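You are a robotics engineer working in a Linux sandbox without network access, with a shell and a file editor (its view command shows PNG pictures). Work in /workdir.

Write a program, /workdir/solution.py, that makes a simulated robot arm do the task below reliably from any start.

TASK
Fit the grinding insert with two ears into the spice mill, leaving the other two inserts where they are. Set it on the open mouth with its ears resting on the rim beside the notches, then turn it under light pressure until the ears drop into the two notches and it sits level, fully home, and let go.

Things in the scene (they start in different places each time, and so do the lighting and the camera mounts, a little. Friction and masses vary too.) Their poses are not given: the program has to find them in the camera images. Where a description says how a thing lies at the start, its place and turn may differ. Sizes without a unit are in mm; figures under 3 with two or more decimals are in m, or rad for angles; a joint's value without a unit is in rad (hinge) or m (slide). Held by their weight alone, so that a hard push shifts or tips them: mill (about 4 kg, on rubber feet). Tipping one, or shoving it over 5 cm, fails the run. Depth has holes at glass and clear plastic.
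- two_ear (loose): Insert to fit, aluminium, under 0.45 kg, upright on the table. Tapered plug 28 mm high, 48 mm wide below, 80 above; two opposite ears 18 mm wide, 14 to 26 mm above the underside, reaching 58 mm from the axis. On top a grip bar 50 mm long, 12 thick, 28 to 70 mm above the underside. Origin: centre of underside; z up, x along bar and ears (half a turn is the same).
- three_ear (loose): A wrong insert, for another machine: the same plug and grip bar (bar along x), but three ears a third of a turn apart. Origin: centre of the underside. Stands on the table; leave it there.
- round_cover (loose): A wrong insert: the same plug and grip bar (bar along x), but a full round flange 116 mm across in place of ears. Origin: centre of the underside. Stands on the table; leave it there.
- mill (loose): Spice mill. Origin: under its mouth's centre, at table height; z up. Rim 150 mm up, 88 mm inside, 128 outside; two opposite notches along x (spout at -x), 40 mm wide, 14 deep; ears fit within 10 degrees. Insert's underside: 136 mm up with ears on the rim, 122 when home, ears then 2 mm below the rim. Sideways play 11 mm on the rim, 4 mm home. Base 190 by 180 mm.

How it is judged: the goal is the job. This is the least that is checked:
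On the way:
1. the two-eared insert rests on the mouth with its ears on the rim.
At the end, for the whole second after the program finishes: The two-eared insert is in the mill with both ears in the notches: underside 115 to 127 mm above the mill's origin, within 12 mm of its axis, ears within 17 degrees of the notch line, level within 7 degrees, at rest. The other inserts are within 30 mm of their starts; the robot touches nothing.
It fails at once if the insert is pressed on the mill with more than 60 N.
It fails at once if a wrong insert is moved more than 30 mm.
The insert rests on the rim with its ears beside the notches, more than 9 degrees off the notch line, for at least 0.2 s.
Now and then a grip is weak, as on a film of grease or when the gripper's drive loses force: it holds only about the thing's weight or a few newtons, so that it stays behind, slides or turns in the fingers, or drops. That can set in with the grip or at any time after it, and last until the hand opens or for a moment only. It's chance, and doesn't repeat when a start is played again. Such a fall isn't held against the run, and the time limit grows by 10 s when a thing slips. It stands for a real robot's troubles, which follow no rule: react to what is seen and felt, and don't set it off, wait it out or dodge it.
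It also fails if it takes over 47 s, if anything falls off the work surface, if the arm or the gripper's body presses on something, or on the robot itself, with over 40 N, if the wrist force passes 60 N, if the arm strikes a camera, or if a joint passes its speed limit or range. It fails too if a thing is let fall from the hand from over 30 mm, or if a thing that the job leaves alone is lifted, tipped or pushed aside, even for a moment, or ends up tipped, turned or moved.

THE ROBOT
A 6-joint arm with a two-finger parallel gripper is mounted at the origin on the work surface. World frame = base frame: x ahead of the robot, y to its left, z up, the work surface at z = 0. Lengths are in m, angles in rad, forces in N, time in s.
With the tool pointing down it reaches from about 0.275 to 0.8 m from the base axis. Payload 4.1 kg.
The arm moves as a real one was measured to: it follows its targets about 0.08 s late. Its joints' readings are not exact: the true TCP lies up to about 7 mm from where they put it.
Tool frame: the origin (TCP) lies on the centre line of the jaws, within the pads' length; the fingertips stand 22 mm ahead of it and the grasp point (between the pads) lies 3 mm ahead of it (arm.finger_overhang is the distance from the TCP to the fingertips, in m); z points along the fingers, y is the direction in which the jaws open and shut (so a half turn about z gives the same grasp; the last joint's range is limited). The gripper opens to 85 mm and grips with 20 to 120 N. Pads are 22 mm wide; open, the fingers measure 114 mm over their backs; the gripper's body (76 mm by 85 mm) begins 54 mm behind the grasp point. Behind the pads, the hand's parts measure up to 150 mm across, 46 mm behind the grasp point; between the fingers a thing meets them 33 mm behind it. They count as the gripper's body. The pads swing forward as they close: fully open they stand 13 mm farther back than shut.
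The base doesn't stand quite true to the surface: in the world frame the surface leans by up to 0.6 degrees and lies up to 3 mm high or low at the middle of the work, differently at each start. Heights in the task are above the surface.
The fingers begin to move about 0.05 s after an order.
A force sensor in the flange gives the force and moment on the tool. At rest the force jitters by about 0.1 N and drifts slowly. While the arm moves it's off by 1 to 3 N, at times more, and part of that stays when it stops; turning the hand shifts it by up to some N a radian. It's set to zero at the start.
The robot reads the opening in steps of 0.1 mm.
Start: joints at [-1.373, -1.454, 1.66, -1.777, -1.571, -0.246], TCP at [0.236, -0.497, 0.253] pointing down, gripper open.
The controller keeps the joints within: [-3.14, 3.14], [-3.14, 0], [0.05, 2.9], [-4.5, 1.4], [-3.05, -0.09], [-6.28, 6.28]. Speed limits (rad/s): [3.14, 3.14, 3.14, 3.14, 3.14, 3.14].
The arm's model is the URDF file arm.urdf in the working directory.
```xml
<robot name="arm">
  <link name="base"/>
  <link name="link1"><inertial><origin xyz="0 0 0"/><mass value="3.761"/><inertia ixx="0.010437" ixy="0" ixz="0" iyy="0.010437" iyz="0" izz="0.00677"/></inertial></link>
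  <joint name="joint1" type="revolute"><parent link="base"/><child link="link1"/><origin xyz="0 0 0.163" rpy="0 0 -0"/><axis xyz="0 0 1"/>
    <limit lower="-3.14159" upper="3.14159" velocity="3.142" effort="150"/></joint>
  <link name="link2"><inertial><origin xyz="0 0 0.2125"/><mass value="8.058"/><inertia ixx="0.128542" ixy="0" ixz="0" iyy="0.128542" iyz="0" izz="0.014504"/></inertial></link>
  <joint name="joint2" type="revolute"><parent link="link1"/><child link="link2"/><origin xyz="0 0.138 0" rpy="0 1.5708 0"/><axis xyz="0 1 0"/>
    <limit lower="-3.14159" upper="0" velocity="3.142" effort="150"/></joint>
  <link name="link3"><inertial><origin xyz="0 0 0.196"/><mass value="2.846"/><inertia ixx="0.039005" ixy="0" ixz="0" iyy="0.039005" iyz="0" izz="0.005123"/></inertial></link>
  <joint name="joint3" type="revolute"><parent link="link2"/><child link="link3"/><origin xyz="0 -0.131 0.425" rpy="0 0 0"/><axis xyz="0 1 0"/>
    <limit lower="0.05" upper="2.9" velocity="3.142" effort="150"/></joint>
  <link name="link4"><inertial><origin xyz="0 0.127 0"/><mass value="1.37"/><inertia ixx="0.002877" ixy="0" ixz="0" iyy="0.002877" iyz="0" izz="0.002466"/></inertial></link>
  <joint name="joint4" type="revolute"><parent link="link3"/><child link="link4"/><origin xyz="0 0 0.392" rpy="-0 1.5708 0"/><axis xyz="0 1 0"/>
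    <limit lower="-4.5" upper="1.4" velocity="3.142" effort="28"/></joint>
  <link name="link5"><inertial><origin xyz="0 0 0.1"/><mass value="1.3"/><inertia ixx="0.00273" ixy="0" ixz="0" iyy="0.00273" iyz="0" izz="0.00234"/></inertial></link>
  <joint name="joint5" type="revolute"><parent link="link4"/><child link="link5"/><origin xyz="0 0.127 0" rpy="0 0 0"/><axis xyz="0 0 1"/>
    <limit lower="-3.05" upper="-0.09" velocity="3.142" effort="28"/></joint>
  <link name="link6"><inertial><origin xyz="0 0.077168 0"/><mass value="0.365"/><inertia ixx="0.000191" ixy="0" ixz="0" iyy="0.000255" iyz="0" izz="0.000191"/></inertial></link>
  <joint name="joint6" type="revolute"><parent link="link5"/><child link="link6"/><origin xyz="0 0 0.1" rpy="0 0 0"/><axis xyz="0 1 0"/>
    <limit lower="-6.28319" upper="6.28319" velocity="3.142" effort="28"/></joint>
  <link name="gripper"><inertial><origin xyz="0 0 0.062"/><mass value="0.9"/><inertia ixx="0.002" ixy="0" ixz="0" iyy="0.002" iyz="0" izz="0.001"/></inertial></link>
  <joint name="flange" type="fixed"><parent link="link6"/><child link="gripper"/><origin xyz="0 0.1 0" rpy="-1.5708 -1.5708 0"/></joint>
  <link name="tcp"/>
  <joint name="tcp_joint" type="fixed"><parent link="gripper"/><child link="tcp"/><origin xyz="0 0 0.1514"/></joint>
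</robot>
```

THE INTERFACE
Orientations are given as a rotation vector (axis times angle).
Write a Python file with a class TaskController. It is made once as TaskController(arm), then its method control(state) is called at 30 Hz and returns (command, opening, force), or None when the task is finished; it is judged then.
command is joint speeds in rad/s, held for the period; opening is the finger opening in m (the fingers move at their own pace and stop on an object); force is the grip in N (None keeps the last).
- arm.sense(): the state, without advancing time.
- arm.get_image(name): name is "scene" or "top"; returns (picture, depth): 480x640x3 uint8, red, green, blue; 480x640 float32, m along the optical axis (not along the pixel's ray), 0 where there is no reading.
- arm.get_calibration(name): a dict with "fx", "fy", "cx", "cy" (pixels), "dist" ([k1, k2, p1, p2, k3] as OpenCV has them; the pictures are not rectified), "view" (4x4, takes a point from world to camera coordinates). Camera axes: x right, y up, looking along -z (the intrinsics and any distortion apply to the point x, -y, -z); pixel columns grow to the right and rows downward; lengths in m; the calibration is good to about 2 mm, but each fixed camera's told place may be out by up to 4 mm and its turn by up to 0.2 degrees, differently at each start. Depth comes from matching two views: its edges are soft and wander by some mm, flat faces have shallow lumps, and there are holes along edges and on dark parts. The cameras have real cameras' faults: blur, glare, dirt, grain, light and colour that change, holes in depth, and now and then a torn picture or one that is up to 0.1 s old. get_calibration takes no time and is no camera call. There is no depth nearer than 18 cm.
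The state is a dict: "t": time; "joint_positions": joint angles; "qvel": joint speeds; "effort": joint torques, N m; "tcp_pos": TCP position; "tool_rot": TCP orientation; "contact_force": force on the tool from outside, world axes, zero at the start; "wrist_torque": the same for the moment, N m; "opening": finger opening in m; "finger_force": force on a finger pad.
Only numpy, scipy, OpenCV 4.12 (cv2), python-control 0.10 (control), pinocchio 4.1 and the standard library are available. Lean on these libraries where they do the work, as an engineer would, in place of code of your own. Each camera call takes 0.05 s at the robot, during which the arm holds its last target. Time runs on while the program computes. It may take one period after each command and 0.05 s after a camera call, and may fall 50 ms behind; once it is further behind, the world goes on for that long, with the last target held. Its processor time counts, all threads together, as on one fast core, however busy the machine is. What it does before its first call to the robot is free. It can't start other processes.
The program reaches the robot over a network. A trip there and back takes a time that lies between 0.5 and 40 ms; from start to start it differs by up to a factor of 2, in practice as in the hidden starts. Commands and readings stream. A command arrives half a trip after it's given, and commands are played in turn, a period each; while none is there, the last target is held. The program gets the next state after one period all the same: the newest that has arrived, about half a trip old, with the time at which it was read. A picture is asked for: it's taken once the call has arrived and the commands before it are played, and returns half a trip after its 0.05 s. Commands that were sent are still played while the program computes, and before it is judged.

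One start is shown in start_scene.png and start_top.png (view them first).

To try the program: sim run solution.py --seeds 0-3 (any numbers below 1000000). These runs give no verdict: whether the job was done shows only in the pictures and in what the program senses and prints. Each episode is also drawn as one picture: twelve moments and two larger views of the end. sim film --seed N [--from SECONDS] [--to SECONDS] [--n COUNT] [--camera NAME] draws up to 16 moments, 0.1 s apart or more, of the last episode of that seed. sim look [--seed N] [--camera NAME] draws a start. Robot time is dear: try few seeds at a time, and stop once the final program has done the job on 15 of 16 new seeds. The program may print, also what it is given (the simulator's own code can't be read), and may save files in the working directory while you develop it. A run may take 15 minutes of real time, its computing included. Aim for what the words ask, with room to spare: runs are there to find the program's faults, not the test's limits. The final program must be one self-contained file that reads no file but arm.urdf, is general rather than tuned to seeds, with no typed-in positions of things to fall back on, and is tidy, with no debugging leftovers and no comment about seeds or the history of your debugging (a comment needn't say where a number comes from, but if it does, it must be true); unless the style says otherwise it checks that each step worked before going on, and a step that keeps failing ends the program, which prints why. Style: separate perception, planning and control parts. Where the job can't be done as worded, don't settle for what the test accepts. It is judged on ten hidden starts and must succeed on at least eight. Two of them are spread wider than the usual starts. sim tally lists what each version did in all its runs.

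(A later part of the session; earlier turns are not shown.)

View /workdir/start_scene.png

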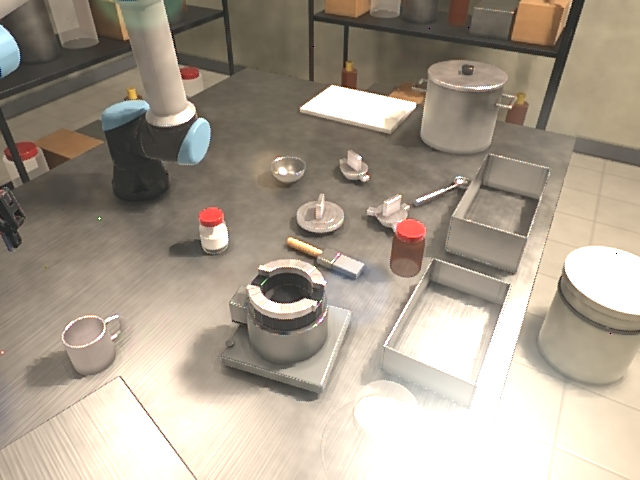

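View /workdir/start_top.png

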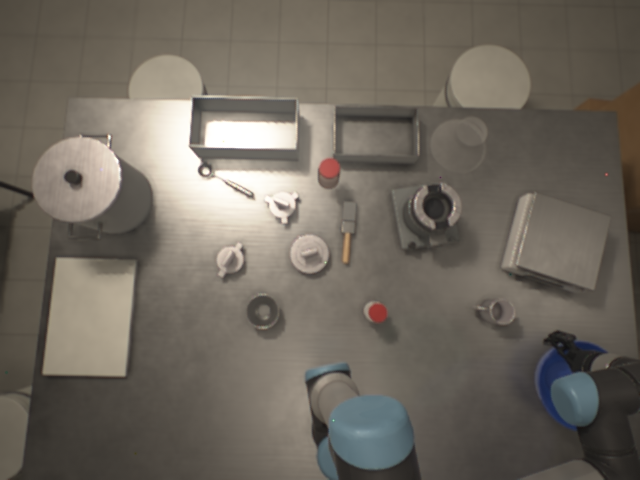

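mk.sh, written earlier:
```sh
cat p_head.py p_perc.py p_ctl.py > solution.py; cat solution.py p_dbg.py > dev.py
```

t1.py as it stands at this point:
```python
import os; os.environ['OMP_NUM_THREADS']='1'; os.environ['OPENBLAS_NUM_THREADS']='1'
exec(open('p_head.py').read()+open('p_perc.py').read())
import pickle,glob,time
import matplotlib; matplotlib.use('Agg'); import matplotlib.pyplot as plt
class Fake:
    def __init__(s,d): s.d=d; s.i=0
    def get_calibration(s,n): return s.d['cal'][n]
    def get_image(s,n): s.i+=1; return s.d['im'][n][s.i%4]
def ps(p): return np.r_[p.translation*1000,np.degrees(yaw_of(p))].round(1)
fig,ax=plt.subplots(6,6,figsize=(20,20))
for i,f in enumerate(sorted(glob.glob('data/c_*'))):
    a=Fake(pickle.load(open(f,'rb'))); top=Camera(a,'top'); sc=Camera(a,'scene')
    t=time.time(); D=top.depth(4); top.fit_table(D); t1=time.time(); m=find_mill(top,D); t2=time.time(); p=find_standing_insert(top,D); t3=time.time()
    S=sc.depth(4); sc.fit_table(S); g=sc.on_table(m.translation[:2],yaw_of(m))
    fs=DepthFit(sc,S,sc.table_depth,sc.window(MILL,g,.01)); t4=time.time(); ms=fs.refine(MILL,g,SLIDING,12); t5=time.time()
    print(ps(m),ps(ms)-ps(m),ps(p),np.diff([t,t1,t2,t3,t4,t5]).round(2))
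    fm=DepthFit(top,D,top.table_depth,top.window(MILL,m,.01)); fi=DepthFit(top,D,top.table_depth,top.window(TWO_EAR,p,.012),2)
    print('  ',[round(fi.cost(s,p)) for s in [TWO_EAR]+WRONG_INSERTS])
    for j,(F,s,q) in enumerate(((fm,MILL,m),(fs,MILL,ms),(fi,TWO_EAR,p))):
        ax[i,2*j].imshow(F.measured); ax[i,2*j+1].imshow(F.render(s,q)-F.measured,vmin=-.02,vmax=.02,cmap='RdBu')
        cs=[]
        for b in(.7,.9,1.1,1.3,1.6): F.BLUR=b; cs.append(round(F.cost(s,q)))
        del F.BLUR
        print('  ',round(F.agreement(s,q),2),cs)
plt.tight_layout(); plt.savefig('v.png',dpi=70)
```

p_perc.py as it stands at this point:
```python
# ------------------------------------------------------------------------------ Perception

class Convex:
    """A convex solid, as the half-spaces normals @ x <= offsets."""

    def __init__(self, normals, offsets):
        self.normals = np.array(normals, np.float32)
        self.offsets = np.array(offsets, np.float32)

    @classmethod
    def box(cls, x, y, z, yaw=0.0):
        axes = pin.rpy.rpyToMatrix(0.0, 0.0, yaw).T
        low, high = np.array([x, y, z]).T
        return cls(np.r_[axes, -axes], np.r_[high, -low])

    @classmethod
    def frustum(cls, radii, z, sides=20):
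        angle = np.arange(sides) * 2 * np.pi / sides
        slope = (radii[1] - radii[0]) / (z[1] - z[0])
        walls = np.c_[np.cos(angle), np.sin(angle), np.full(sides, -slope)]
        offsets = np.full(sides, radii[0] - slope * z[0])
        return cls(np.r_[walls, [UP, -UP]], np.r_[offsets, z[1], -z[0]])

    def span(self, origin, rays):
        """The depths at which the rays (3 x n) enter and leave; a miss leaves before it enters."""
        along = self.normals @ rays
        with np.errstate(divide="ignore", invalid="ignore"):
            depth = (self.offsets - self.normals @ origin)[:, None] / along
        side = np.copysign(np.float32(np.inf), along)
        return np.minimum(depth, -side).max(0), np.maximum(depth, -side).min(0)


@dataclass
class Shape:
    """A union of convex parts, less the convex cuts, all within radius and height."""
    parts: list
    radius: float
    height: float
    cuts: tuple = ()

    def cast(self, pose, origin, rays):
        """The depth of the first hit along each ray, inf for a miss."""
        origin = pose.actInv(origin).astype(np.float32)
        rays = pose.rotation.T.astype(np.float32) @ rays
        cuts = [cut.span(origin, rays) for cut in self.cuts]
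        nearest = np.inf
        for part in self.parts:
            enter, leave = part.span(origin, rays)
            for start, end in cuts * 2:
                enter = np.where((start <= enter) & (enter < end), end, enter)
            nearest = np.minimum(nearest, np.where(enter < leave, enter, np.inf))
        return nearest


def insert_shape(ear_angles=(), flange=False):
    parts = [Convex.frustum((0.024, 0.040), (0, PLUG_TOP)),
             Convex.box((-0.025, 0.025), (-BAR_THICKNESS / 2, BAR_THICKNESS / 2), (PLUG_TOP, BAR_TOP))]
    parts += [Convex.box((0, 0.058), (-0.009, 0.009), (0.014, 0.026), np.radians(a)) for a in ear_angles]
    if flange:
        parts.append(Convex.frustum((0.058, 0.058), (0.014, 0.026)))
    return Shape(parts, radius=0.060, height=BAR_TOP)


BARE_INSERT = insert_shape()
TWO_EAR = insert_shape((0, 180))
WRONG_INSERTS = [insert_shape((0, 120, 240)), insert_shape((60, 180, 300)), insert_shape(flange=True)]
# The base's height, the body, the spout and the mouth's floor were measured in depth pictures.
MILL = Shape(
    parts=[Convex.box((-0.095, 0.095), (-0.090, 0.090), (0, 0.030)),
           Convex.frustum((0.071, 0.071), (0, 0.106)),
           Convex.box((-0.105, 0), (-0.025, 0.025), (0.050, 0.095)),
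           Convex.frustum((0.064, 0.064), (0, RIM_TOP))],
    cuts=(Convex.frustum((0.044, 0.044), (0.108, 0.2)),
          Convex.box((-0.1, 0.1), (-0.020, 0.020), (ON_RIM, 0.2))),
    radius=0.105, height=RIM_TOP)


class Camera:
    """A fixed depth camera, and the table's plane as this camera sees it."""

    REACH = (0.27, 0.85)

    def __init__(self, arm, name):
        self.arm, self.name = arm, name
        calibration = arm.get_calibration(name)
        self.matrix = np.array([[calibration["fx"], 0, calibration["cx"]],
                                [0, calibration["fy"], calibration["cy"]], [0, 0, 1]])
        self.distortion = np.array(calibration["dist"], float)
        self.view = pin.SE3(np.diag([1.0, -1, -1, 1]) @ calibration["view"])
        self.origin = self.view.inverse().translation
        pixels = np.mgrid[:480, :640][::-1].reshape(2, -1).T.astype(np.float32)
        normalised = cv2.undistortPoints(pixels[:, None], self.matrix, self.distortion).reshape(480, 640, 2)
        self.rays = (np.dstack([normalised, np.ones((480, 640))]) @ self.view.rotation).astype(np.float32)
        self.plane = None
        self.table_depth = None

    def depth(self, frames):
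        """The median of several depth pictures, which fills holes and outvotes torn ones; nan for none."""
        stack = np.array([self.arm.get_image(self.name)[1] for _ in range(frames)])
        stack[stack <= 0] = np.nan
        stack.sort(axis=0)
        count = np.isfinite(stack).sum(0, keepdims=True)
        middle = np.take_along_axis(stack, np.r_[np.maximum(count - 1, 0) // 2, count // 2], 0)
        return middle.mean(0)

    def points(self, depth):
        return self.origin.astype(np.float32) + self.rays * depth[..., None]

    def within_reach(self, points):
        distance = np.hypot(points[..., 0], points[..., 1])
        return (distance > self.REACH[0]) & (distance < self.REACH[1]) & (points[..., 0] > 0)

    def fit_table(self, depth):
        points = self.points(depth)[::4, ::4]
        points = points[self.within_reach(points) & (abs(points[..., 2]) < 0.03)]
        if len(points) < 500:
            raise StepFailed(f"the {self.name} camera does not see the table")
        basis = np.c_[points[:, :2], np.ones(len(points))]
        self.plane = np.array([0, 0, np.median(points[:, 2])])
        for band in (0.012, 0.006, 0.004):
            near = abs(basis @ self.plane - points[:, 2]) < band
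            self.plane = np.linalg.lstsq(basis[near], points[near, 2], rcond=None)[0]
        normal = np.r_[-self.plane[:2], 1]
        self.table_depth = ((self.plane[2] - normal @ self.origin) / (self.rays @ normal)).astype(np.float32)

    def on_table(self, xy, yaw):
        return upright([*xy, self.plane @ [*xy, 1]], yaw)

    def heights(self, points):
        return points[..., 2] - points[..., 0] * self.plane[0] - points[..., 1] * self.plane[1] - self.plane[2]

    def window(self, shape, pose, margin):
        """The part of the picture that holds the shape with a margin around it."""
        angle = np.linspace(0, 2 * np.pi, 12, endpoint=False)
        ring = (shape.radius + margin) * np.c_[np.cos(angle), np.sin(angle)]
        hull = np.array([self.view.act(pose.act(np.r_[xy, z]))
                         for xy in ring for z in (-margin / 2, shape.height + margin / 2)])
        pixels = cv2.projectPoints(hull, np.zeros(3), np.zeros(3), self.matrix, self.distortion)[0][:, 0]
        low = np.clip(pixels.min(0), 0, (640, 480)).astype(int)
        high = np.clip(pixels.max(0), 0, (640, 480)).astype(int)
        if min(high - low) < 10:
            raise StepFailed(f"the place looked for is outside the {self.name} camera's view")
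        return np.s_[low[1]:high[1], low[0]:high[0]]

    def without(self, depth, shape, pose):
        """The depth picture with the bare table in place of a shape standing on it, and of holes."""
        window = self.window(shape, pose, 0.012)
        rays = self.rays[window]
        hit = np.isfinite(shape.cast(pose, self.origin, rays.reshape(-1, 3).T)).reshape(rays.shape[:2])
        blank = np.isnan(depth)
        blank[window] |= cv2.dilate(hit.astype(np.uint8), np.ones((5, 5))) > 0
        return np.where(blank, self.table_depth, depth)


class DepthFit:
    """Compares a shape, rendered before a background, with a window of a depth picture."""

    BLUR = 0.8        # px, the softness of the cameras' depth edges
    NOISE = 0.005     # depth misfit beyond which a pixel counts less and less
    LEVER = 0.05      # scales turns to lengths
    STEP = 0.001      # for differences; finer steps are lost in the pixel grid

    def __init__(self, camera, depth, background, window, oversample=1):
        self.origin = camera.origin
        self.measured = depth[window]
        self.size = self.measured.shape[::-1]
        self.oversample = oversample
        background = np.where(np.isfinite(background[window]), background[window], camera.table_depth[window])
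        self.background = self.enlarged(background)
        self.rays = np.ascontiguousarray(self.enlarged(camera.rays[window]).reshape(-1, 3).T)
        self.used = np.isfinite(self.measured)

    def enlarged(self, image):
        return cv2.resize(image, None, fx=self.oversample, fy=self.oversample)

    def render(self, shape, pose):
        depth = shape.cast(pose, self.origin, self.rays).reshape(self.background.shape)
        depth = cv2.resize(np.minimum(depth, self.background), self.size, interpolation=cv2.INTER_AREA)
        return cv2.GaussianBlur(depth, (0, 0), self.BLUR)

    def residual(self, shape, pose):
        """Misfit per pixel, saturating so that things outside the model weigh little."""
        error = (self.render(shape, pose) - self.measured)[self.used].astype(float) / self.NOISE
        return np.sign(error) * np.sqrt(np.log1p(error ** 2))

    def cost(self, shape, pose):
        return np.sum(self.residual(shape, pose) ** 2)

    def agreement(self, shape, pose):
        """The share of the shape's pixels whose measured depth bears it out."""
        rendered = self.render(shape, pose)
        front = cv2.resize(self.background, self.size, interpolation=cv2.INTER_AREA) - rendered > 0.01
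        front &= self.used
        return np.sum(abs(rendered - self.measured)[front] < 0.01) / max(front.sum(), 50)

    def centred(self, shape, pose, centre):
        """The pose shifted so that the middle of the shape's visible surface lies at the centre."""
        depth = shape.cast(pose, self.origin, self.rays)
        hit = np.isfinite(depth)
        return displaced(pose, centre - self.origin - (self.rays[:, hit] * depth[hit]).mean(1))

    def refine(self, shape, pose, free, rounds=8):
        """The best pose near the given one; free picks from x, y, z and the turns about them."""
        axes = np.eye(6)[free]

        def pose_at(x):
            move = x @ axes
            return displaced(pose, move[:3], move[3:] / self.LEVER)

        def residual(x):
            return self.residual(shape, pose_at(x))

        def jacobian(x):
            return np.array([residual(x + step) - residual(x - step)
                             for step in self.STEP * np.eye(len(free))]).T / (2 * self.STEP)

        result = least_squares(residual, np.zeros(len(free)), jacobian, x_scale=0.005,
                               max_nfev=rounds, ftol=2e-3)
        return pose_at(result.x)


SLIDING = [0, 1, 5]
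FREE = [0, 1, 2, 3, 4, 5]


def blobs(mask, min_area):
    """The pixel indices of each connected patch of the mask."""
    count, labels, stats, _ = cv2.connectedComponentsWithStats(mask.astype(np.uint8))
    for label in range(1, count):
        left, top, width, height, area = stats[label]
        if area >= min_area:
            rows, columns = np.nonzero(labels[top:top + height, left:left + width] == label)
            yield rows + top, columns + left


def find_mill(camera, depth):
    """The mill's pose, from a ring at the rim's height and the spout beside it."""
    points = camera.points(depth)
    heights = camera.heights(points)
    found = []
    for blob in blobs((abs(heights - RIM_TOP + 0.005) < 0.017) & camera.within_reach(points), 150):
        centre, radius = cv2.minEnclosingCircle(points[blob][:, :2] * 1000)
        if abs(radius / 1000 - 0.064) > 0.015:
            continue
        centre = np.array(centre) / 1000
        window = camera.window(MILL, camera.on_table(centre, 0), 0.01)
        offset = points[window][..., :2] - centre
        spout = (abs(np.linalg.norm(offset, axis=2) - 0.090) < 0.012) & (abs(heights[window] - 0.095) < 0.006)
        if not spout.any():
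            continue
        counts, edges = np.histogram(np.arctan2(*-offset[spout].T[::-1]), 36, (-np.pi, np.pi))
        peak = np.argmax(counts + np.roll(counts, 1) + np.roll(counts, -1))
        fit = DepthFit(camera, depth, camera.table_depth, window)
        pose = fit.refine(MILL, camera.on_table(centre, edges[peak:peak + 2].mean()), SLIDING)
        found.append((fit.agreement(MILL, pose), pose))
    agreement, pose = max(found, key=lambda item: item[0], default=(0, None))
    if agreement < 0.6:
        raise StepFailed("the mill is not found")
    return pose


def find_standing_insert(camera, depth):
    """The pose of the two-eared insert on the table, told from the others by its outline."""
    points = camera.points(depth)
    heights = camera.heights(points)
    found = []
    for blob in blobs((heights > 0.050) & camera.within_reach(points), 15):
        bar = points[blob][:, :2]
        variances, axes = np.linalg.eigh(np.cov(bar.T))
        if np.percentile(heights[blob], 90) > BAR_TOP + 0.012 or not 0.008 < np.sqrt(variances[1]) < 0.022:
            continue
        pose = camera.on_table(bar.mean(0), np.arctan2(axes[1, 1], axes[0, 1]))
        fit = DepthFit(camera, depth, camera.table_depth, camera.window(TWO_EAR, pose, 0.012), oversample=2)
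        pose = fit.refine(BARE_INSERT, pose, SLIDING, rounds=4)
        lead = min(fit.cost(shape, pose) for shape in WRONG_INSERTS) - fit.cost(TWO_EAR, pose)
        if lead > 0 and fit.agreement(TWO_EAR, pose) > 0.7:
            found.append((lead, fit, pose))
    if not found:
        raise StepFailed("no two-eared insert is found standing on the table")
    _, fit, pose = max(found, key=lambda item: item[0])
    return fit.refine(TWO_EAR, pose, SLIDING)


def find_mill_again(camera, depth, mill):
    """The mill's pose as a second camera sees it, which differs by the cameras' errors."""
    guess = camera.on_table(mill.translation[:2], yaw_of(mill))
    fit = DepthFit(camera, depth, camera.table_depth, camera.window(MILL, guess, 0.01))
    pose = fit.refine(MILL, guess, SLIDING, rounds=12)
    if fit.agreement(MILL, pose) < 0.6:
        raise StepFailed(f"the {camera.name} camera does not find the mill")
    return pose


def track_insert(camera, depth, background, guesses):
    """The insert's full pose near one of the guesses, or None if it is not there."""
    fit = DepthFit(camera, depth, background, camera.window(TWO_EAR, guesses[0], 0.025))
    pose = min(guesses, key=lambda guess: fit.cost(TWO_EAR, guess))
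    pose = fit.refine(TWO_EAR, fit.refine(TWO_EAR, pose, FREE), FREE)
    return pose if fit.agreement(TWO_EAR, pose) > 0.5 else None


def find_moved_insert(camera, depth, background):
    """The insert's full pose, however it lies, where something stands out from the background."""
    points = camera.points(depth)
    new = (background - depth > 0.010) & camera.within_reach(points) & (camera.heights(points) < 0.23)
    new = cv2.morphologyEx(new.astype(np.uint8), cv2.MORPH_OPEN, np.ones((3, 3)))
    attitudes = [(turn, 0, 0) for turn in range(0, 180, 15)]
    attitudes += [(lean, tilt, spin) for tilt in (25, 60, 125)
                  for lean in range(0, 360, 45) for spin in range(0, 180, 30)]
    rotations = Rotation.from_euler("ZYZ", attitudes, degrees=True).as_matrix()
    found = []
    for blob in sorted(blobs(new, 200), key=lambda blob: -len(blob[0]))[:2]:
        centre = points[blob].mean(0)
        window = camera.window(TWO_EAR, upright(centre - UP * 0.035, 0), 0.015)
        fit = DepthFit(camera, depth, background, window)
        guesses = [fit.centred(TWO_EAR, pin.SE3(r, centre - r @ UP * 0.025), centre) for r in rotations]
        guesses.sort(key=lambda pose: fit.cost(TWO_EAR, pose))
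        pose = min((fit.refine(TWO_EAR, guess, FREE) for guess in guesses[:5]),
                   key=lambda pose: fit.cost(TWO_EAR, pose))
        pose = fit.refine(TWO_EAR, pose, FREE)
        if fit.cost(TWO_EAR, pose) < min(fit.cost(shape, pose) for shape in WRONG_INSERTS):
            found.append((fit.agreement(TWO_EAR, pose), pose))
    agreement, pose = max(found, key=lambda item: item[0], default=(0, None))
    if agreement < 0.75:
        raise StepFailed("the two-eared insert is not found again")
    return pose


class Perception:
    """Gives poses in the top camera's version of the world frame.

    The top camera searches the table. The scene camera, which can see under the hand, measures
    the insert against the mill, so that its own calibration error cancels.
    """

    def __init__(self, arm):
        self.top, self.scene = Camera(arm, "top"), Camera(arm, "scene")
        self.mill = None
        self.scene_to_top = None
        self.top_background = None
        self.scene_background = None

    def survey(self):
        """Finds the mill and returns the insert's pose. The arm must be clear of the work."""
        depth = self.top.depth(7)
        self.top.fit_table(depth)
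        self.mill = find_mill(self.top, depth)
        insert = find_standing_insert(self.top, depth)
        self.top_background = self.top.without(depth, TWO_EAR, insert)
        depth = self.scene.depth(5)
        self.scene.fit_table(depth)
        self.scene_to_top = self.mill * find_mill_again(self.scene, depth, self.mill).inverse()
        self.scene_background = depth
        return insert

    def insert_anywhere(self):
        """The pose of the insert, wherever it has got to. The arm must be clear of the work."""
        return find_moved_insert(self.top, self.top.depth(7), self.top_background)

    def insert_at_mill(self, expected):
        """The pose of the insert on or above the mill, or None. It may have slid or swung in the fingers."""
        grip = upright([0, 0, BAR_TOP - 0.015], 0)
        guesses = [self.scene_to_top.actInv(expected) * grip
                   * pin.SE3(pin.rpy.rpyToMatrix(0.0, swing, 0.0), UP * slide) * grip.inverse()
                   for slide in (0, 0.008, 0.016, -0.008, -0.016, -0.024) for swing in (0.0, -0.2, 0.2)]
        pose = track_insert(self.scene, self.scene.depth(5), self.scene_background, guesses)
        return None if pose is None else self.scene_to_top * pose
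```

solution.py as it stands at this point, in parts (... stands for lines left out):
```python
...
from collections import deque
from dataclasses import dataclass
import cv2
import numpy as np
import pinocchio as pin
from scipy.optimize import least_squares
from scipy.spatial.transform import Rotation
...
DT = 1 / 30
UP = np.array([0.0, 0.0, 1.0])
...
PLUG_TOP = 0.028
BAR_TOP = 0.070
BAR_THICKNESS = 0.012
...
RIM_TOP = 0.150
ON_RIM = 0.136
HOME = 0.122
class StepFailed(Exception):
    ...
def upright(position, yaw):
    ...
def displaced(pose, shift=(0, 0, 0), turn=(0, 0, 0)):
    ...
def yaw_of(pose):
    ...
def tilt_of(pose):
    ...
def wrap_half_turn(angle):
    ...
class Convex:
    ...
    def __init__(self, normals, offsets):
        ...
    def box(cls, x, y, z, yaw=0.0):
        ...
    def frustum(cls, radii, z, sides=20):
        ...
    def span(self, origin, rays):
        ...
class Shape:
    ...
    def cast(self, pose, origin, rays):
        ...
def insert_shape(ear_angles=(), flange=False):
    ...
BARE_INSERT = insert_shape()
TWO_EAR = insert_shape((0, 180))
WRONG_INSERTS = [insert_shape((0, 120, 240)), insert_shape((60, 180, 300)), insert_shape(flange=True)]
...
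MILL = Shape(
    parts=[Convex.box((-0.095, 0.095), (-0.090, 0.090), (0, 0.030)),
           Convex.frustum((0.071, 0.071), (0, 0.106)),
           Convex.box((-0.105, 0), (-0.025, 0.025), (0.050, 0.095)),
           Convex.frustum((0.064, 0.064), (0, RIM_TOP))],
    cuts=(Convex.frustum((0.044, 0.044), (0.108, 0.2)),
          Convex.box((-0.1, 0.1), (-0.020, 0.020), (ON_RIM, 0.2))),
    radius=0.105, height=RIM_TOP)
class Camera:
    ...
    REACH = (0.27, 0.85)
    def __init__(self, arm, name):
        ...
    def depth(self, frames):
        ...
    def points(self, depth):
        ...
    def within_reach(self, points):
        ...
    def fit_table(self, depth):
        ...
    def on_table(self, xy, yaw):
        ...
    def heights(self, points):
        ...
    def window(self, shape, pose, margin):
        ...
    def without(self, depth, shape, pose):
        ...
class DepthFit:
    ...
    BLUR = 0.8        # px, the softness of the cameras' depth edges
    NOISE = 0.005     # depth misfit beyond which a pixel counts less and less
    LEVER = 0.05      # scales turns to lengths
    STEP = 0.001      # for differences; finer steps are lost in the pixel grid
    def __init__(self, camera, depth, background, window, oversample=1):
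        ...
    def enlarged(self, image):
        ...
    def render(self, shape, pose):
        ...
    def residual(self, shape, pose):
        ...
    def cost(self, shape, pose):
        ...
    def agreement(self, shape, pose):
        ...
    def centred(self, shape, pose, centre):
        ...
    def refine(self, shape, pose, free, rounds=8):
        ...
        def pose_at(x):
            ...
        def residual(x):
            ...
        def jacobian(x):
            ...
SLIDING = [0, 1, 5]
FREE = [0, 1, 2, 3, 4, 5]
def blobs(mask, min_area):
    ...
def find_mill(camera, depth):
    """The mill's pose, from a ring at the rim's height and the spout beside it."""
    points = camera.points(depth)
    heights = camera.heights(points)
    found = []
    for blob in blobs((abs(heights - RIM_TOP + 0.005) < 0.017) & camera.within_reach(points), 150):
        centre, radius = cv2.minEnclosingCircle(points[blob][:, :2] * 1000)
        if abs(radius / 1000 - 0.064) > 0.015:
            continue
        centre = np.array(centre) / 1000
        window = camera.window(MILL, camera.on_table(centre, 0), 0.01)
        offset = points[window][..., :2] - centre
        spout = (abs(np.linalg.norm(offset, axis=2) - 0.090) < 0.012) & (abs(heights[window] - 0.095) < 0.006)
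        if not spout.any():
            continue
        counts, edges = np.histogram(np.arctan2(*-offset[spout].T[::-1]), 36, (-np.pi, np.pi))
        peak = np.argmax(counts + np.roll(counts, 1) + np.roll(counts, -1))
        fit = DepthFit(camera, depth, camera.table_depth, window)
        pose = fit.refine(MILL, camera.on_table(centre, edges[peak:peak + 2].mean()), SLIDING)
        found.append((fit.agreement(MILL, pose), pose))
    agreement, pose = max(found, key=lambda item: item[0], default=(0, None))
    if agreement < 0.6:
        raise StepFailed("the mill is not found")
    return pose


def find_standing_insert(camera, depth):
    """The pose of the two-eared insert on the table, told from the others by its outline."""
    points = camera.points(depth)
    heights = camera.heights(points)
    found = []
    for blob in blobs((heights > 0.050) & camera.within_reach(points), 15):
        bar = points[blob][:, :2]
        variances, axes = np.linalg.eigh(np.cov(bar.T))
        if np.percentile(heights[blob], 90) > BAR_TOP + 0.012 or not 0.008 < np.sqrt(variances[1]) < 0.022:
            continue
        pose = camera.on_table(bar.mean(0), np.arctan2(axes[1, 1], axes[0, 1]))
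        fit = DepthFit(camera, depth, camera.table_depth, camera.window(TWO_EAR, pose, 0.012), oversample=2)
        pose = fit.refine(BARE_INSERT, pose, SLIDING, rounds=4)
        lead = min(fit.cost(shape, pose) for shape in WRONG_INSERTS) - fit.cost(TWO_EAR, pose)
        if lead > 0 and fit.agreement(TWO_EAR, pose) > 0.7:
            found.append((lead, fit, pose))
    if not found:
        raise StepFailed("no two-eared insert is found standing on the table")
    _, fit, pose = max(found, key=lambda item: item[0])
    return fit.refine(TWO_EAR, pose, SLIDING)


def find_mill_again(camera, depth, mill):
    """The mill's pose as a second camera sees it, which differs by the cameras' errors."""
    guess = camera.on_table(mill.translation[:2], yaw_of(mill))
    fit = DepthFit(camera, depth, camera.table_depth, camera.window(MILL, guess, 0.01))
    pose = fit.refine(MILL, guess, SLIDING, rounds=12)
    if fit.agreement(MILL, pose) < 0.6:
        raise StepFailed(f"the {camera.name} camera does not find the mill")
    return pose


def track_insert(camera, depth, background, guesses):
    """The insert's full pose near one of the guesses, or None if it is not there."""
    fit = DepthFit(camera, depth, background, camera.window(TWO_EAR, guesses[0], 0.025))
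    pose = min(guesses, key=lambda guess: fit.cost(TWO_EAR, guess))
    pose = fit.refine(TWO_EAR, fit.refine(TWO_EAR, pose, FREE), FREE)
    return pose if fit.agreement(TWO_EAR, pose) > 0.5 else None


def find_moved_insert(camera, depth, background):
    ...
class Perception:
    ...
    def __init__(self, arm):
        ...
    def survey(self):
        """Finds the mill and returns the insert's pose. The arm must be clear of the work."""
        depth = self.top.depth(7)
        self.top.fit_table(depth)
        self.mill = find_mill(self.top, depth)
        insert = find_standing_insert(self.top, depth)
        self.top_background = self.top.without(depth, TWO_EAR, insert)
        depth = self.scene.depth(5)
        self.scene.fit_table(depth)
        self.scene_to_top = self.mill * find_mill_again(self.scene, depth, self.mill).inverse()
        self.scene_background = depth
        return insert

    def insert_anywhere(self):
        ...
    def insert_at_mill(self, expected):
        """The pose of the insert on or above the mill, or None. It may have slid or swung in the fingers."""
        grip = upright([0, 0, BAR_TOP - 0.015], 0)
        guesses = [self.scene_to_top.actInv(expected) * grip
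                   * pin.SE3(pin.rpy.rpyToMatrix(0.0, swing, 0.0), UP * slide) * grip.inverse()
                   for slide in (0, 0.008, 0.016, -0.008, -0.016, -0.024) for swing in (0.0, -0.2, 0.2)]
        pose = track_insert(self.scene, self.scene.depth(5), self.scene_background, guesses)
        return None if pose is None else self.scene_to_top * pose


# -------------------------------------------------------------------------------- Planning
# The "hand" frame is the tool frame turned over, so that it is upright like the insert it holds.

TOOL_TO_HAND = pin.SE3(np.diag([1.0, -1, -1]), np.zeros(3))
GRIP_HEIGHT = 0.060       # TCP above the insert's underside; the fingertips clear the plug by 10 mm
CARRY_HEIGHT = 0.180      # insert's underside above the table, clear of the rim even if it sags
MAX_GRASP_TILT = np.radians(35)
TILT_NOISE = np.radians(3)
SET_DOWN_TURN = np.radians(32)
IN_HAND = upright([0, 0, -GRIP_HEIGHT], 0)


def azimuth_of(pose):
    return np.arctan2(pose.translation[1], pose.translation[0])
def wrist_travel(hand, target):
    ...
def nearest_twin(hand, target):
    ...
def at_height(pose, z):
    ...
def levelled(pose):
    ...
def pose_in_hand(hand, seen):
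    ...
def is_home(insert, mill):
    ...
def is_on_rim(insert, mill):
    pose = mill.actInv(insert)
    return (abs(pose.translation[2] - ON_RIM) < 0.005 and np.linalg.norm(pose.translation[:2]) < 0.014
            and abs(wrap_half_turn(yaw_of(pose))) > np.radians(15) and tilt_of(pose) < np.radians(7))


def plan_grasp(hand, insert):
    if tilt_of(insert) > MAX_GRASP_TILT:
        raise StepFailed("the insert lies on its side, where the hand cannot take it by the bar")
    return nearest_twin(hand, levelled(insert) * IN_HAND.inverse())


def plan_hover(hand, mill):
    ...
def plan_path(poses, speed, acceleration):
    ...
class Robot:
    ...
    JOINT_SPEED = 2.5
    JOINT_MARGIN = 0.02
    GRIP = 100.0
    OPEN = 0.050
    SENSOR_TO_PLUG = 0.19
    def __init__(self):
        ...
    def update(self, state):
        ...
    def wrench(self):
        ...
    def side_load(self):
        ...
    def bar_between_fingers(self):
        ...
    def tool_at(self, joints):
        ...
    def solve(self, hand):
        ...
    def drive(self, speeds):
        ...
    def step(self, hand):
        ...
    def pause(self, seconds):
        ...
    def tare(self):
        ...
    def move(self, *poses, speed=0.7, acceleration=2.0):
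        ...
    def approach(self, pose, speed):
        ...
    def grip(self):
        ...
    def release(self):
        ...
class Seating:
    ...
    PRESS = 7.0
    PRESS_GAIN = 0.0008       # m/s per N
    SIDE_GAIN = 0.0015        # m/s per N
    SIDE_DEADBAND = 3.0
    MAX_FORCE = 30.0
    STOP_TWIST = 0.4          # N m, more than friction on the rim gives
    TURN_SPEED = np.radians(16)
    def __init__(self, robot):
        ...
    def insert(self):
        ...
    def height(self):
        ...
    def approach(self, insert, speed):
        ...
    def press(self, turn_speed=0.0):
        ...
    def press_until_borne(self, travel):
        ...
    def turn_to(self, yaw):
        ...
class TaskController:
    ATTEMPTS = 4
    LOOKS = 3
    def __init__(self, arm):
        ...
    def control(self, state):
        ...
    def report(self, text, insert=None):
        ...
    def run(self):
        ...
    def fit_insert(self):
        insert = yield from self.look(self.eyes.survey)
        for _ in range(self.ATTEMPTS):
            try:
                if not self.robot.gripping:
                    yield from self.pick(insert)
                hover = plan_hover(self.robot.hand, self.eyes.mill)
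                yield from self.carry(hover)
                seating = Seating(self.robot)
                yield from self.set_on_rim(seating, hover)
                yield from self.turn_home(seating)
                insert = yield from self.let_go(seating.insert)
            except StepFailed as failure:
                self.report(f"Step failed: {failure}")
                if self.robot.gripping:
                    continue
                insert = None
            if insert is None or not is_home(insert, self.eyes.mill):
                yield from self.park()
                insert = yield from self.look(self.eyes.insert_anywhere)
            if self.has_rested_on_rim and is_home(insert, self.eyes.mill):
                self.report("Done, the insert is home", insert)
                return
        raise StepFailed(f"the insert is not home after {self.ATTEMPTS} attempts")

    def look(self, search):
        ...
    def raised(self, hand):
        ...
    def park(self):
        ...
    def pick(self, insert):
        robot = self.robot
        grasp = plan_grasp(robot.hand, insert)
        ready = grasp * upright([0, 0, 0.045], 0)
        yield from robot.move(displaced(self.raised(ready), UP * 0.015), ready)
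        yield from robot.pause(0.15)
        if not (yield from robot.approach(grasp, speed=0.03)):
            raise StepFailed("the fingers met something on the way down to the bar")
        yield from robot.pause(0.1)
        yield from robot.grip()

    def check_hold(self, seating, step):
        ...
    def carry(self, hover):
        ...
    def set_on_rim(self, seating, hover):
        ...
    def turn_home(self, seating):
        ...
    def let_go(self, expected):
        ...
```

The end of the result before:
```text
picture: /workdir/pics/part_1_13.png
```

```bash
cd /workdir; cat > t2.py <<'E'
import os,sys; os.environ['OMP_NUM_THREADS']='1'; os.environ['OPENBLAS_NUM_THREADS']='1'
exec(open('solution.py').read())
import pickle,glob,time
import matplotlib; matplotlib.use('Agg'); import matplotlib.pyplot as plt
np.set_printoptions(suppress=True,precision=1,linewidth=200)
class Fake:
    def __init__(s,d): s.d=d
    def get_calibration(s,n): return s.d['cal'][n]
def load(f):
    d=pickle.load(open(f,'rb')); e=Perception(Fake(d)); sh=d['shots']
    e.top.depth=lambda n:sh[0][2]; e.scene.depth=lambda n:sh[1][2]; e.survey(); return e,sh
if __name__=='__main__':
  fig,ax=plt.subplots(4,6,figsize=(24,16)); ax=iter(ax.ravel()); E=[]
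  for k,f in enumerate(sorted(glob.glob('data/r_4[45]*'))):
    e,sh=load(f)
    for n,t,D,H in sh[2:]:
        H=pin.SE3(H)
        if n!='scene' or H.translation[2]>.25: continue
        e.scene.depth=lambda n:D
        p=e.insert_at_mill(H*IN_HAND,*([H] if len(sys.argv)>1 else []))
        if p is None: print('none'); continue
        q=H.actInv(p); r=np.degrees(pin.rpy.matrixToRpy(q.rotation)); E.append(r)
        ps=e.scene_to_top.actInv(p); F=DepthFit(e.scene,D,e.scene_background,e.scene.window(TWO_EAR,ps,.025))
        print(k,round(t),q.translation*1e3,r,round(e.mill.actInv(p).translation[2]*1e3,1),round(F.agreement(TWO_EAR,ps),2))
        if k in(0,2,3,4,9) and t<21:
            try: next(ax).imshow(F.measured,vmin=np.nanmin(F.measured),vmax=np.nanmin(F.measured)+.25,cmap='turbo'); next(ax).imshow(F.render(TWO_EAR,ps)-F.measured,vmin=-.02,vmax=.02,cmap='RdBu')
            except StopIteration: pass
  print(np.sqrt(np.mean(np.square(E),0)))
  plt.tight_layout(); plt.savefig('v.png',dpi=65)
E
python3 t2.py
```

View /workdir/v.png

```text
0 9 [  1.5  -0.8 -58.7] [ 2.5  0.7 -0.1] 181.3 0.76
0 12 [  1.2  -1.9 -58. ] [ 0.4  0.5 -0.8] 137.5 0.79
1 9 [ -0.6   0.5 -59.3] [-0.5  1.1  3. ] 180.7 0.69
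1 13 [ -0.9  -0.1 -59. ] [-0.9  2.3  4.6] 137.3 0.75
2 9 [ -0.5   1.4 -61.2] [0.8 1.  0.3] 178.8 0.69
2 12 [ -0.7   1.8 -60.5] [0.6 1.6 1.1] 136.1 0.72
3 9 [  3.    0.5 -57.8] [0.2 2.4 3.3] 182.2 0.73
3 13 [  2.1   0.  -57.2] [-0.7  3.6  3.5] 136.8 0.75
4 8 [  2.6  -0.4 -57.9] [-1.7  1.3  1.8] 182.1 0.7
4 12 [  1.7   2.2 -57.4] [ 0.6  1.7 -3. ] 137.3 0.76
5 10 [ -0.9  -0.2 -59.4] [ 2.1  0.1 -0.7] 180.6 0.68
5 13 [ -0.1  -0.5 -58.3] [ 2.2 -0.6 -0.2] 136.4 0.76
6 9 [  0.8  -0.5 -62.2] [1.3 0.7 2.4] 177.8 0.71
6 13 [  0.1   0.7 -61.5] [0.3 0.4 1. ] 136.9 0.73
7 8 [ -1.3  -2.7 -61.6] [0.4 0.4 0.5] 178.4 0.71
7 12 [ -0.7  -2.6 -60.6] [0.6 0.7 0.1] 136.8 0.78
7 18 [ -1.6   4.  -66.4] [ 0.2 -0.4  2.1] 173.6 0.71
7 21 [ -0.8   4.6 -65.6] [-0.7 -0.4  0.8] 138.5 0.73
9 17 [ -1.4   2.1 -57. ] [ 0.8 -1.3  1. ] 183.0 0.71
9 20 [ -1.8   1.2 -57. ] [-0.7 -1.6  1.1] 139.0 0.75
9 25 [ -1.7  -0.7 -57.2] [-1.2 -1.1  4.4] 124.7 0.74
10 8 [  -5.2    5.2 -103.1] [ 0.7  1.7 -5.1] 136.9 0.81
10 16 [ -1.3   3.  -59.1] [2.3 0.6 2.5] 180.9 0.72
10 20 [ -1.7   2.9 -59.4] [ 0.3 -0.6 -0.9] 136.4 0.72
10 24 [ -3.2   3.3 -62.2] [1.3 1.4 2.7] 122.4 0.74
[1.2 1.4 2.4]
```

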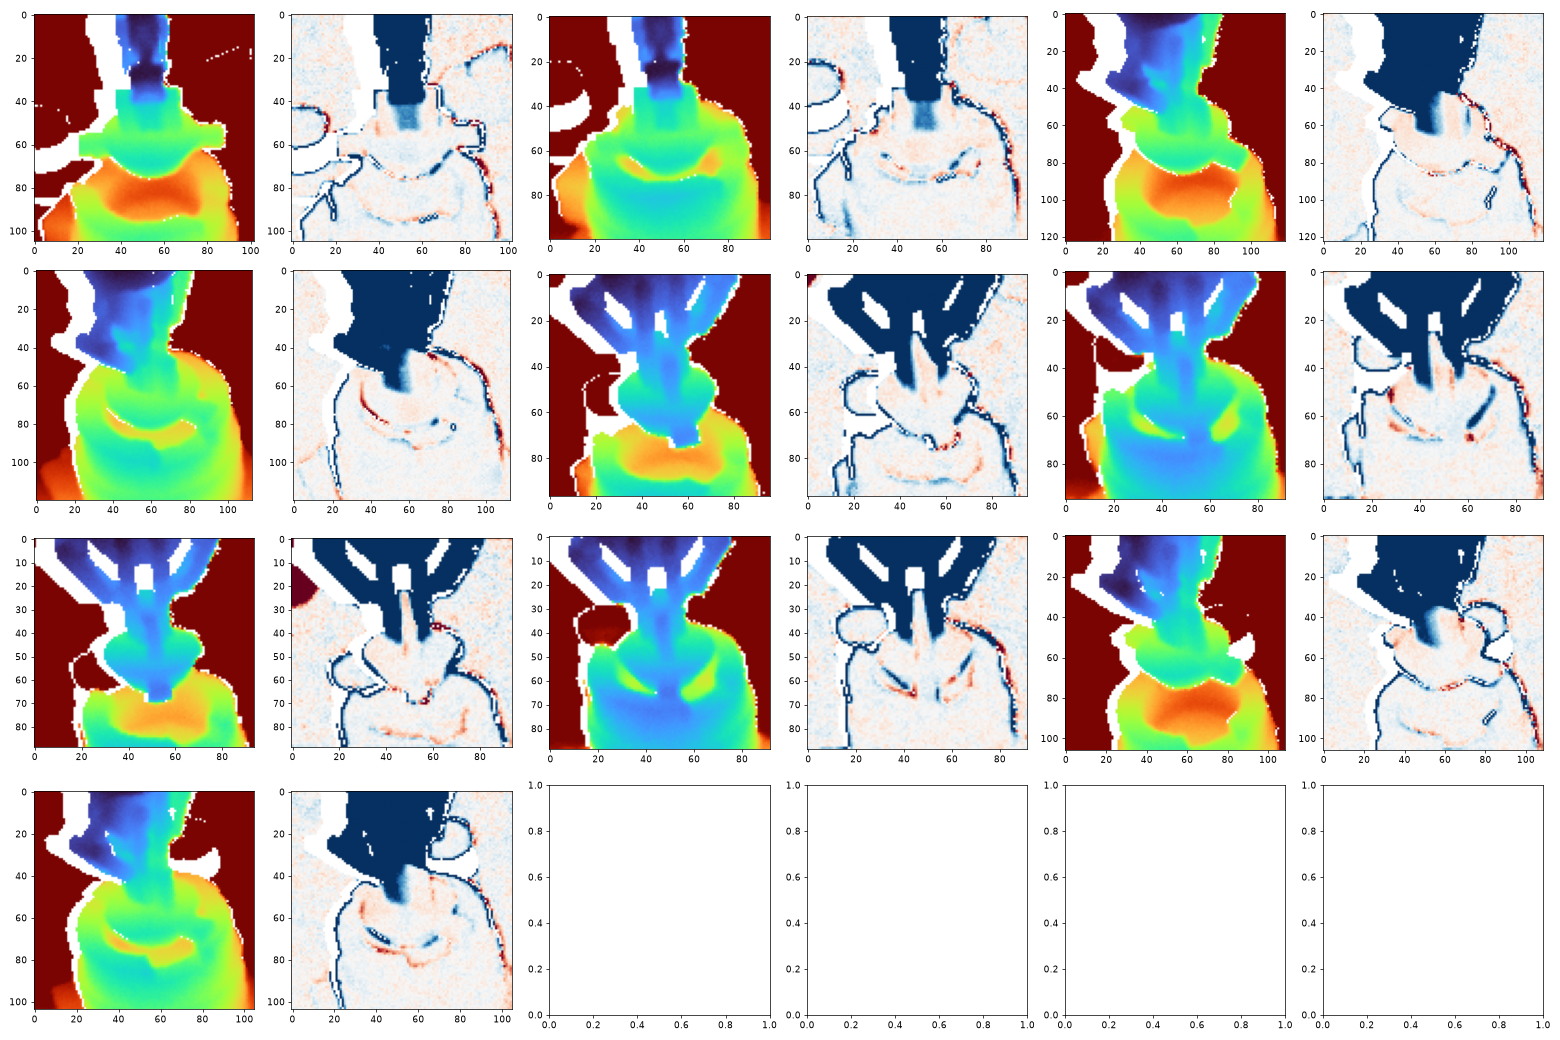

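```bash
cd /workdir; python3 - <<'E'
s=open('p_perc.py').read()
s=s.replace('''        return cv2.GaussianBlur(depth, (0, 0), self.BLUR)
''','''        step = cv2.morphologyEx(depth, cv2.MORPH_GRADIENT, np.ones((5, 5)))
        return np.where(step > self.SHARP_STEP, depth, cv2.GaussianBlur(depth, (0, 0), self.BLUR))
''').replace('''    NOISE = ''','''    SHARP_STEP = 0.1  # higher steps in depth stay sharp
    NOISE = ''',1)
open('p_perc.py','w').write(s)
E
sh mk.sh; cat > t3.py <<'E'
from t2 import *
for T,N in((9,.005),(.15,.005),(.1,.005),(.06,.005),(.1,.003)):
  DepthFit.SHARP_STEP=T; DepthFit.NOISE=N; E=[];Z=[];C=[];A=[]
  for k,f in enumerate(sorted(glob.glob('data/r_4[45]*'))):
    e,sh=load(f)
    for n,t,D,H in sh[2:]:
        H=pin.SE3(H)
        if n!='scene' or H.translation[2]>.25: continue
        e.scene.depth=lambda n:D
        p=e.insert_at_mill(H*IN_HAND)
        q=H.actInv(p); r=np.degrees(pin.rpy.matrixToRpy(q.rotation)); E.append(r)
        ps=e.scene_to_top.actInv(p); F=DepthFit(e.scene,D,e.scene_background,e.scene.window(TWO_EAR,ps,.025)); C.append(F.cost(TWO_EAR,ps)); A.append(F.agreement(TWO_EAR,ps))
        z=e.mill.actInv(p).translation[2]*1e3
        if abs(z-136)<7: Z.append(z)
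  print(T,N,np.sqrt(np.mean(np.square(E),0)),np.array(Z),np.mean(C),min(A))
E
python3 t3.py
```

```text
9 0.005 [1.2 1.4 2.4] [137.5 137.3 136.1 136.8 137.3 136.4 136.9 136.8 138.5 139.  136.9 136.4] 16570.760648439686 0.681602172437203
0.15 0.005 [1.  2.7 2.1] [136.9 137.1 135.9 136.4 137.  135.7 136.9 136.6 138.1 138.7 136.1] 15923.531833925386 0.5387596899224806
0.1 0.005 [1.  2.7 2.2] [136.9 137.1 135.8 136.7 136.9 135.9 136.9 136.6 138.  138.7 136.1] 15838.750731343775 0.514820592823713
Traceback (most recent call last):
  File "/workdir/t3.py", line 11, in <module>
    q=H.actInv(p); r=np.degrees(pin.rpy.matrixToRpy(q.rotation)); E.append(r)
Boost.Python.ArgumentError: Python argument types in
    SE3.actInv(SE3, NoneType)
did not match C++ signature:
    actInv(pinocchio::SE3Tpl<double, 0> {lvalue} self, pinocchio::InertiaTpl<double, 0> inertia)
    actInv(pinocchio::SE3Tpl<double, 0> {lvalue} self, pinocchio::ForceTpl<double, 0> force)
    actInv(pinocchio::SE3Tpl<double, 0> {lvalue} self, pinocchio::MotionTpl<double, 0> motion)
    actInv(pinocchio::SE3Tpl<double, 0> {lvalue} self, pinocchio::SE3Tpl<double, 0> M)
    actInv(pinocchio::SE3Tpl<double, 0> {lvalue} self, Eigen::Matrix<double, 3, 1, 0, 3, 1> point)
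```

```bash
cd /workdir; python3 - <<'E'
def rep(a,b):
    global s
    assert a in s,a
    s=s.replace(a,b)
s=open('p_perc.py').read()
rep('''        step = cv2.morphologyEx(depth, cv2.MORPH_GRADIENT, np.ones((5, 5)))
        return np.where(step > self.SHARP_STEP, depth, cv2.GaussianBlur(depth, (0, 0), self.BLUR))
''','''        return cv2.GaussianBlur(depth, (0, 0), self.BLUR)
''')
rep('    SHARP_STEP = 0.1  # higher steps in depth stay sharp\n','')
rep('pose) > 0.5 else None','pose) > 0.6 else None')
rep('-0.016, -0.024)','-0.016, -0.024, -0.032)')
rep('lead > 0 and fit.agreement(TWO_EAR, pose) > 0.7','lead > 50 and fit.agreement(TWO_EAR, pose) > 0.75')
rep('''    for blob in blobs((abs(heights - RIM_TOP + 0.005) < 0.017) & camera.within_reach(points), 150):
        centre, radius = cv2.minEnclosingCircle(points[blob][:, :2] * 1000)
''','''    ring = (heights > ON_RIM - 0.007) & (heights < RIM_TOP + 0.012) & camera.within_reach(points)
    for blob in blobs(cv2.dilate(ring.astype(np.uint8), np.ones((3, 3))), 200):
        centre, radius = cv2.minEnclosingCircle(points[blob][ring[blob], :2] * 1000)
''')
rep('''differs by the cameras' errors."""''','''differs by the cameras' errors; None if hidden."""''')
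rep('''    if fit.agreement(MILL, pose) < 0.6:
        raise StepFailed(f"the {camera.name} camera does not find the mill")
    return pose
''','''    return pose if fit.agreement(MILL, pose) > 0.6 else None
''')
rep('''        self.scene_to_top = self.mill * find_mill_again(self.scene, depth, self.mill).inverse()
''','''        mill = find_mill_again(self.scene, depth, self.mill)
        self.scene_to_top = None if mill is None else self.mill * mill.inverse()
''')
rep('''        grip = upright([0, 0, BAR_TOP''','''        if self.scene_to_top is None:
            return None
        grip = upright([0, 0, BAR_TOP''')
open('p_perc.py','w').write(s)
s=open('p_ctl.py').read()
rep('TILT_NOISE = np.radians(3)','TILT_NOISE = np.radians(3.5)')
rep('ON_RIM) < 0.005 and','ON_RIM) < 0.006 and')
rep('''    if tilt_of(insert) > MAX_GRASP_TILT:
        raise StepFailed("the insert lies on its side, where the hand cannot take it by the bar")
''','')
rep('''                self.report("Done, the insert is home", insert)
                return
''','''                self.report("Done, the insert is home", insert)
                return
            if tilt_of(insert) > MAX_GRASP_TILT:
                raise StepFailed("the insert has tipped over, and the hand cannot take it by the bar")
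''')
rep('upright([0, 0, 0.045], 0)','upright([0, 0, 0.055], 0)')
open('p_ctl.py','w').write(s)
E
sh mk.sh; python3 t1.py | grep '^\[' ; sim run solution.py --seeds 100-107
```

```text
[ 511.  -267.6   -3.2  -28.4] [-6.4  3.8 -1.2 -0.1] [556.4 402.9   1.5 168.5] [0.02 0.06 0.09 0.02 0.1 ]
[ 4.446e+02 -1.907e+02  4.000e-01  3.080e+01] [ 0.3 -4.3 -4.1 -0.1] [514.7 140.1   0.8 137.6] [0.02 0.05 0.06 0.02 0.1 ]
[ 5.673e+02 -2.257e+02  1.000e-01  5.100e+00] [-1.9  3.2 -4.5  0.7] [5.745e+02 1.923e+02 4.000e-01 6.120e+01] [0.02 0.04 0.07 0.02 0.1 ]
[ 570.8 -179.3   -0.6  -33.2] [-4.8 -2.4  9.  -0.3] [578.8 338.8   2.9 145. ] [0.02 0.05 0.06 0.02 0.17]
[ 595.1 -317.5    1.   -29.1] [ 2.3 -0.3  7.9  0. ] [ 5.675e+02  1.016e+02  2.000e-01 -1.671e+02] [0.02 0.07 0.07 0.02 0.12]
[ 545.5 -146.4   -4.3  -14.7] [ 0.2 -0.1  1.2 -0.1] [ 4.987e+02  3.201e+02 -1.000e-01 -1.758e+02] [0.02 0.05 0.07 0.02 0.05]
seed 100: ran (20.61 s, 0.77 s of it while the program computed)
  peaks (forces smoothed over 0.04 s; joint_speed as a share of its limit): {'wrist_N': 5.61, 'joint_speed': 0.38}
  printed:
      1.2 s  Insert found: -151.6, 391.7, -1.6 mm from the mill's origin, turned 21.5 deg, tilted 0.0 deg
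      9.6 s  Above the mouth: 5.2, -4.2, 181.1 mm from the mill's origin, turned -32.0 deg, tilted 0.0 deg
     13.2 s  Set down: -1.2, 0.3, 137.1 mm from the mill's origin, turned -32.0 deg, tilted 0.0 deg
     17.8 s  Turned: -1.6, -2.3, 122.6 mm from the mill's origin, turned -0.0 deg, tilted 0.0 deg
     18.9 s  Done, the insert is home: -1.0, -0.9, 121.8 mm from the mill's origin, turned 1.3 deg, tilted 0.3 deg
seed 101: ran (20.08 s, 0.82 s of it while the program computed)
  peaks (forces smoothed over 0.04 s; joint_speed as a share of its limit): {'wrist_N': 5.65, 'joint_speed': 0.36}
  printed:
      1.1 s  Insert found: 144.2, 386.7, -1.0 mm from the mill's origin, turned -38.9 deg, tilted 0.0 deg
      9.2 s  Above the mouth: 3.5, -0.2, 181.3 mm from the mill's origin, turned -32.0 deg, tilted 0.0 deg
     12.7 s  Set down: 2.2, 0.3, 137.5 mm from the mill's origin, turned -32.0 deg, tilted 0.0 deg
     17.2 s  Turned: 3.6, -1.0, 123.5 mm from the mill's origin, turned 0.0 deg, tilted 0.0 deg
     18.4 s  Done, the insert is home: 3.6, -0.1, 122.6 mm from the mill's origin, turned 1.1 deg, tilted 1.1 deg
seed 102: ran (21.54 s, 0.7 s of it while the program computed)
  peaks (forces smoothed over 0.04 s; joint_speed as a share of its limit): {'wrist_N': 4.55, 'joint_speed': 0.4}
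  printed:
      1.1 s  Insert found: -213.8, 455.5, 3.9 mm from the mill's origin, turned -58.5 deg, tilted 0.0 deg
     10.0 s  Above the mouth: 1.2, 4.0, 178.3 mm from the mill's origin, turned 32.0 deg, tilted 0.0 deg
     13.4 s  Set down: 0.3, 0.0, 137.3 mm from the mill's origin, turned 32.0 deg, tilted 0.0 deg
     18.7 s  Turned: -1.7, 2.8, 123.5 mm from the mill's origin, turned 0.0 deg, tilted 0.0 deg
     19.9 s  Done, the insert is home: -1.6, 3.5, 123.0 mm from the mill's origin, turned 0.6 deg, tilted 1.4 deg
seed 103: ran (28.37 s, 1.09 s of it while the program computed)
  peaks (forces smoothed over 0.04 s; joint_speed as a share of its limit): {'wrist_N': 5.85, 'joint_speed': 0.51}
  printed:
      1.2 s  Insert found: 87.1, 354.1, 1.1 mm from the mill's origin, turned 39.7 deg, tilted 0.0 deg
      6.1 s  Step failed: the grip is weak
      9.6 s  Insert found: 84.8, 356.3, 0.4 mm from the mill's origin, turned 41.4 deg, tilted 0.8 deg
     17.4 s  Above the mouth: -1.0, 2.1, 179.1 mm from the mill's origin, turned 32.0 deg, tilted 0.0 deg
     20.7 s  Set down: 0.3, -0.4, 136.8 mm from the mill's origin, turned 32.0 deg, tilted 0.0 deg
     25.5 s  Turned: -1.7, 3.0, 122.7 mm from the mill's origin, turned 0.0 deg, tilted 0.0 deg
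     26.7 s  Done, the insert is home: -1.8, 3.0, 122.1 mm from the mill's origin, turned 0.0 deg, tilted 0.6 deg
seed 104: ran (21.21 s, 0.57 s of it while the program computed)
  peaks (forces smoothed over 0.04 s; joint_speed as a share of its limit): {'wrist_N': 4.91, 'joint_speed': 0.39}
  printed:
      1.0 s  Insert found: -288.8, 418.3, 3.0 mm from the mill's origin, turned 80.6 deg, tilted 0.0 deg
     10.0 s  Above the mouth: -2.5, 0.4, 179.1 mm from the mill's origin, turned 32.0 deg, tilted 0.0 deg
     13.5 s  Set down: -0.7, 0.7, 136.1 mm from the mill's origin, turned 32.0 deg, tilted 0.0 deg
     18.4 s  Turned: -2.6, 0.6, 122.1 mm from the mill's origin, turned 0.0 deg, tilted 0.0 deg
     19.6 s  Done, the insert is home: -3.4, 1.5, 121.4 mm from the mill's origin, turned 1.4 deg, tilted 1.2 deg
seed 105: ran (21.01 s, 0.72 s of it while the program computed)
  peaks (forces smoothed over 0.04 s; joint_speed as a share of its limit): {'wrist_N': 5.98, 'joint_speed': 0.33}
  printed:
      1.1 s  Insert found: 61.8, 388.9, 0.8 mm from the mill's origin, turned 57.2 deg, tilted 0.0 deg
      9.7 s  Above the mouth: -1.4, 2.1, 179.8 mm from the mill's origin, turned 32.0 deg, tilted 0.0 deg
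     13.0 s  Set down: -1.1, 0.1, 137.1 mm from the mill's origin, turned 32.0 deg, tilted 0.0 deg
     18.2 s  Turned: -3.4, 2.5, 123.0 mm from the mill's origin, turned 0.0 deg, tilted 0.0 deg
     19.4 s  Done, the insert is home: -3.8, 2.9, 122.2 mm from the mill's origin, turned 0.0 deg, tilted 0.7 deg
seed 106: ran (22.36 s, 0.71 s of it while the program computed)
  peaks (forces smoothed over 0.04 s; joint_speed as a share of its limit): {'wrist_N': 5.33, 'joint_speed': 0.32}
  printed:
      1.1 s  Insert found: -76.1, 613.7, 3.6 mm from the mill's origin, turned 47.1 deg, tilted 0.0 deg
     11.2 s  Above the mouth: 0.7, -0.8, 179.9 mm from the mill's origin, turned -32.0 deg, tilted 0.0 deg
     14.7 s  Set down: 0.9, -0.6, 136.1 mm from the mill's origin, turned -32.0 deg, tilted 0.0 deg
     19.5 s  Turned: 0.9, -0.4, 122.2 mm from the mill's origin, turned 0.0 deg, tilted 0.0 deg
     20.7 s  Done, the insert is home: 1.3, -0.4, 121.4 mm from the mill's origin, turned 1.2 deg, tilted 1.3 deg
seed 107: ran (19.87 s, 0.68 s of it while the program computed)
  peaks (forces smoothed over 0.04 s; joint_speed as a share of its limit): {'wrist_N': 5.81, 'joint_speed': 0.44}
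  printed:
      1.1 s  Insert found: 166.7, 251.9, -2.1 mm from the mill's origin, turned -62.1 deg, tilted 0.0 deg
      8.8 s  Above the mouth: 3.6, -2.1, 181.6 mm from the mill's origin, turned 32.0 deg, tilted 0.0 deg
     12.3 s  Set down: 1.4, -1.3, 135.6 mm from the mill's origin, turned 32.0 deg, tilted 0.0 deg
     17.1 s  Turned: 3.4, 0.8, 122.6 mm from the mill's origin, turned 0.0 deg, tilted 0.0 deg
     18.2 s  Done, the insert is home: 5.0, -0.1, 121.9 mm from the mill's origin, turned -1.8 deg, tilted 1.5 deg
seed 100 drawn, picture: /workdir/pics/film_28_100.png
seed 101 drawn, picture: /workdir/pics/film_28_101.png
seed 102 drawn, picture: /workdir/pics/film_28_102.png
seed 103 drawn, picture: /workdir/pics/film_28_103.png
seed 104 drawn, picture: /workdir/pics/film_28_104.png
seed 105 drawn, picture: /workdir/pics/film_28_105.png
seed 106 drawn, picture: /workdir/pics/film_28_106.png
seed 107 drawn, picture: /workdir/pics/film_28_107.png
8 run
```

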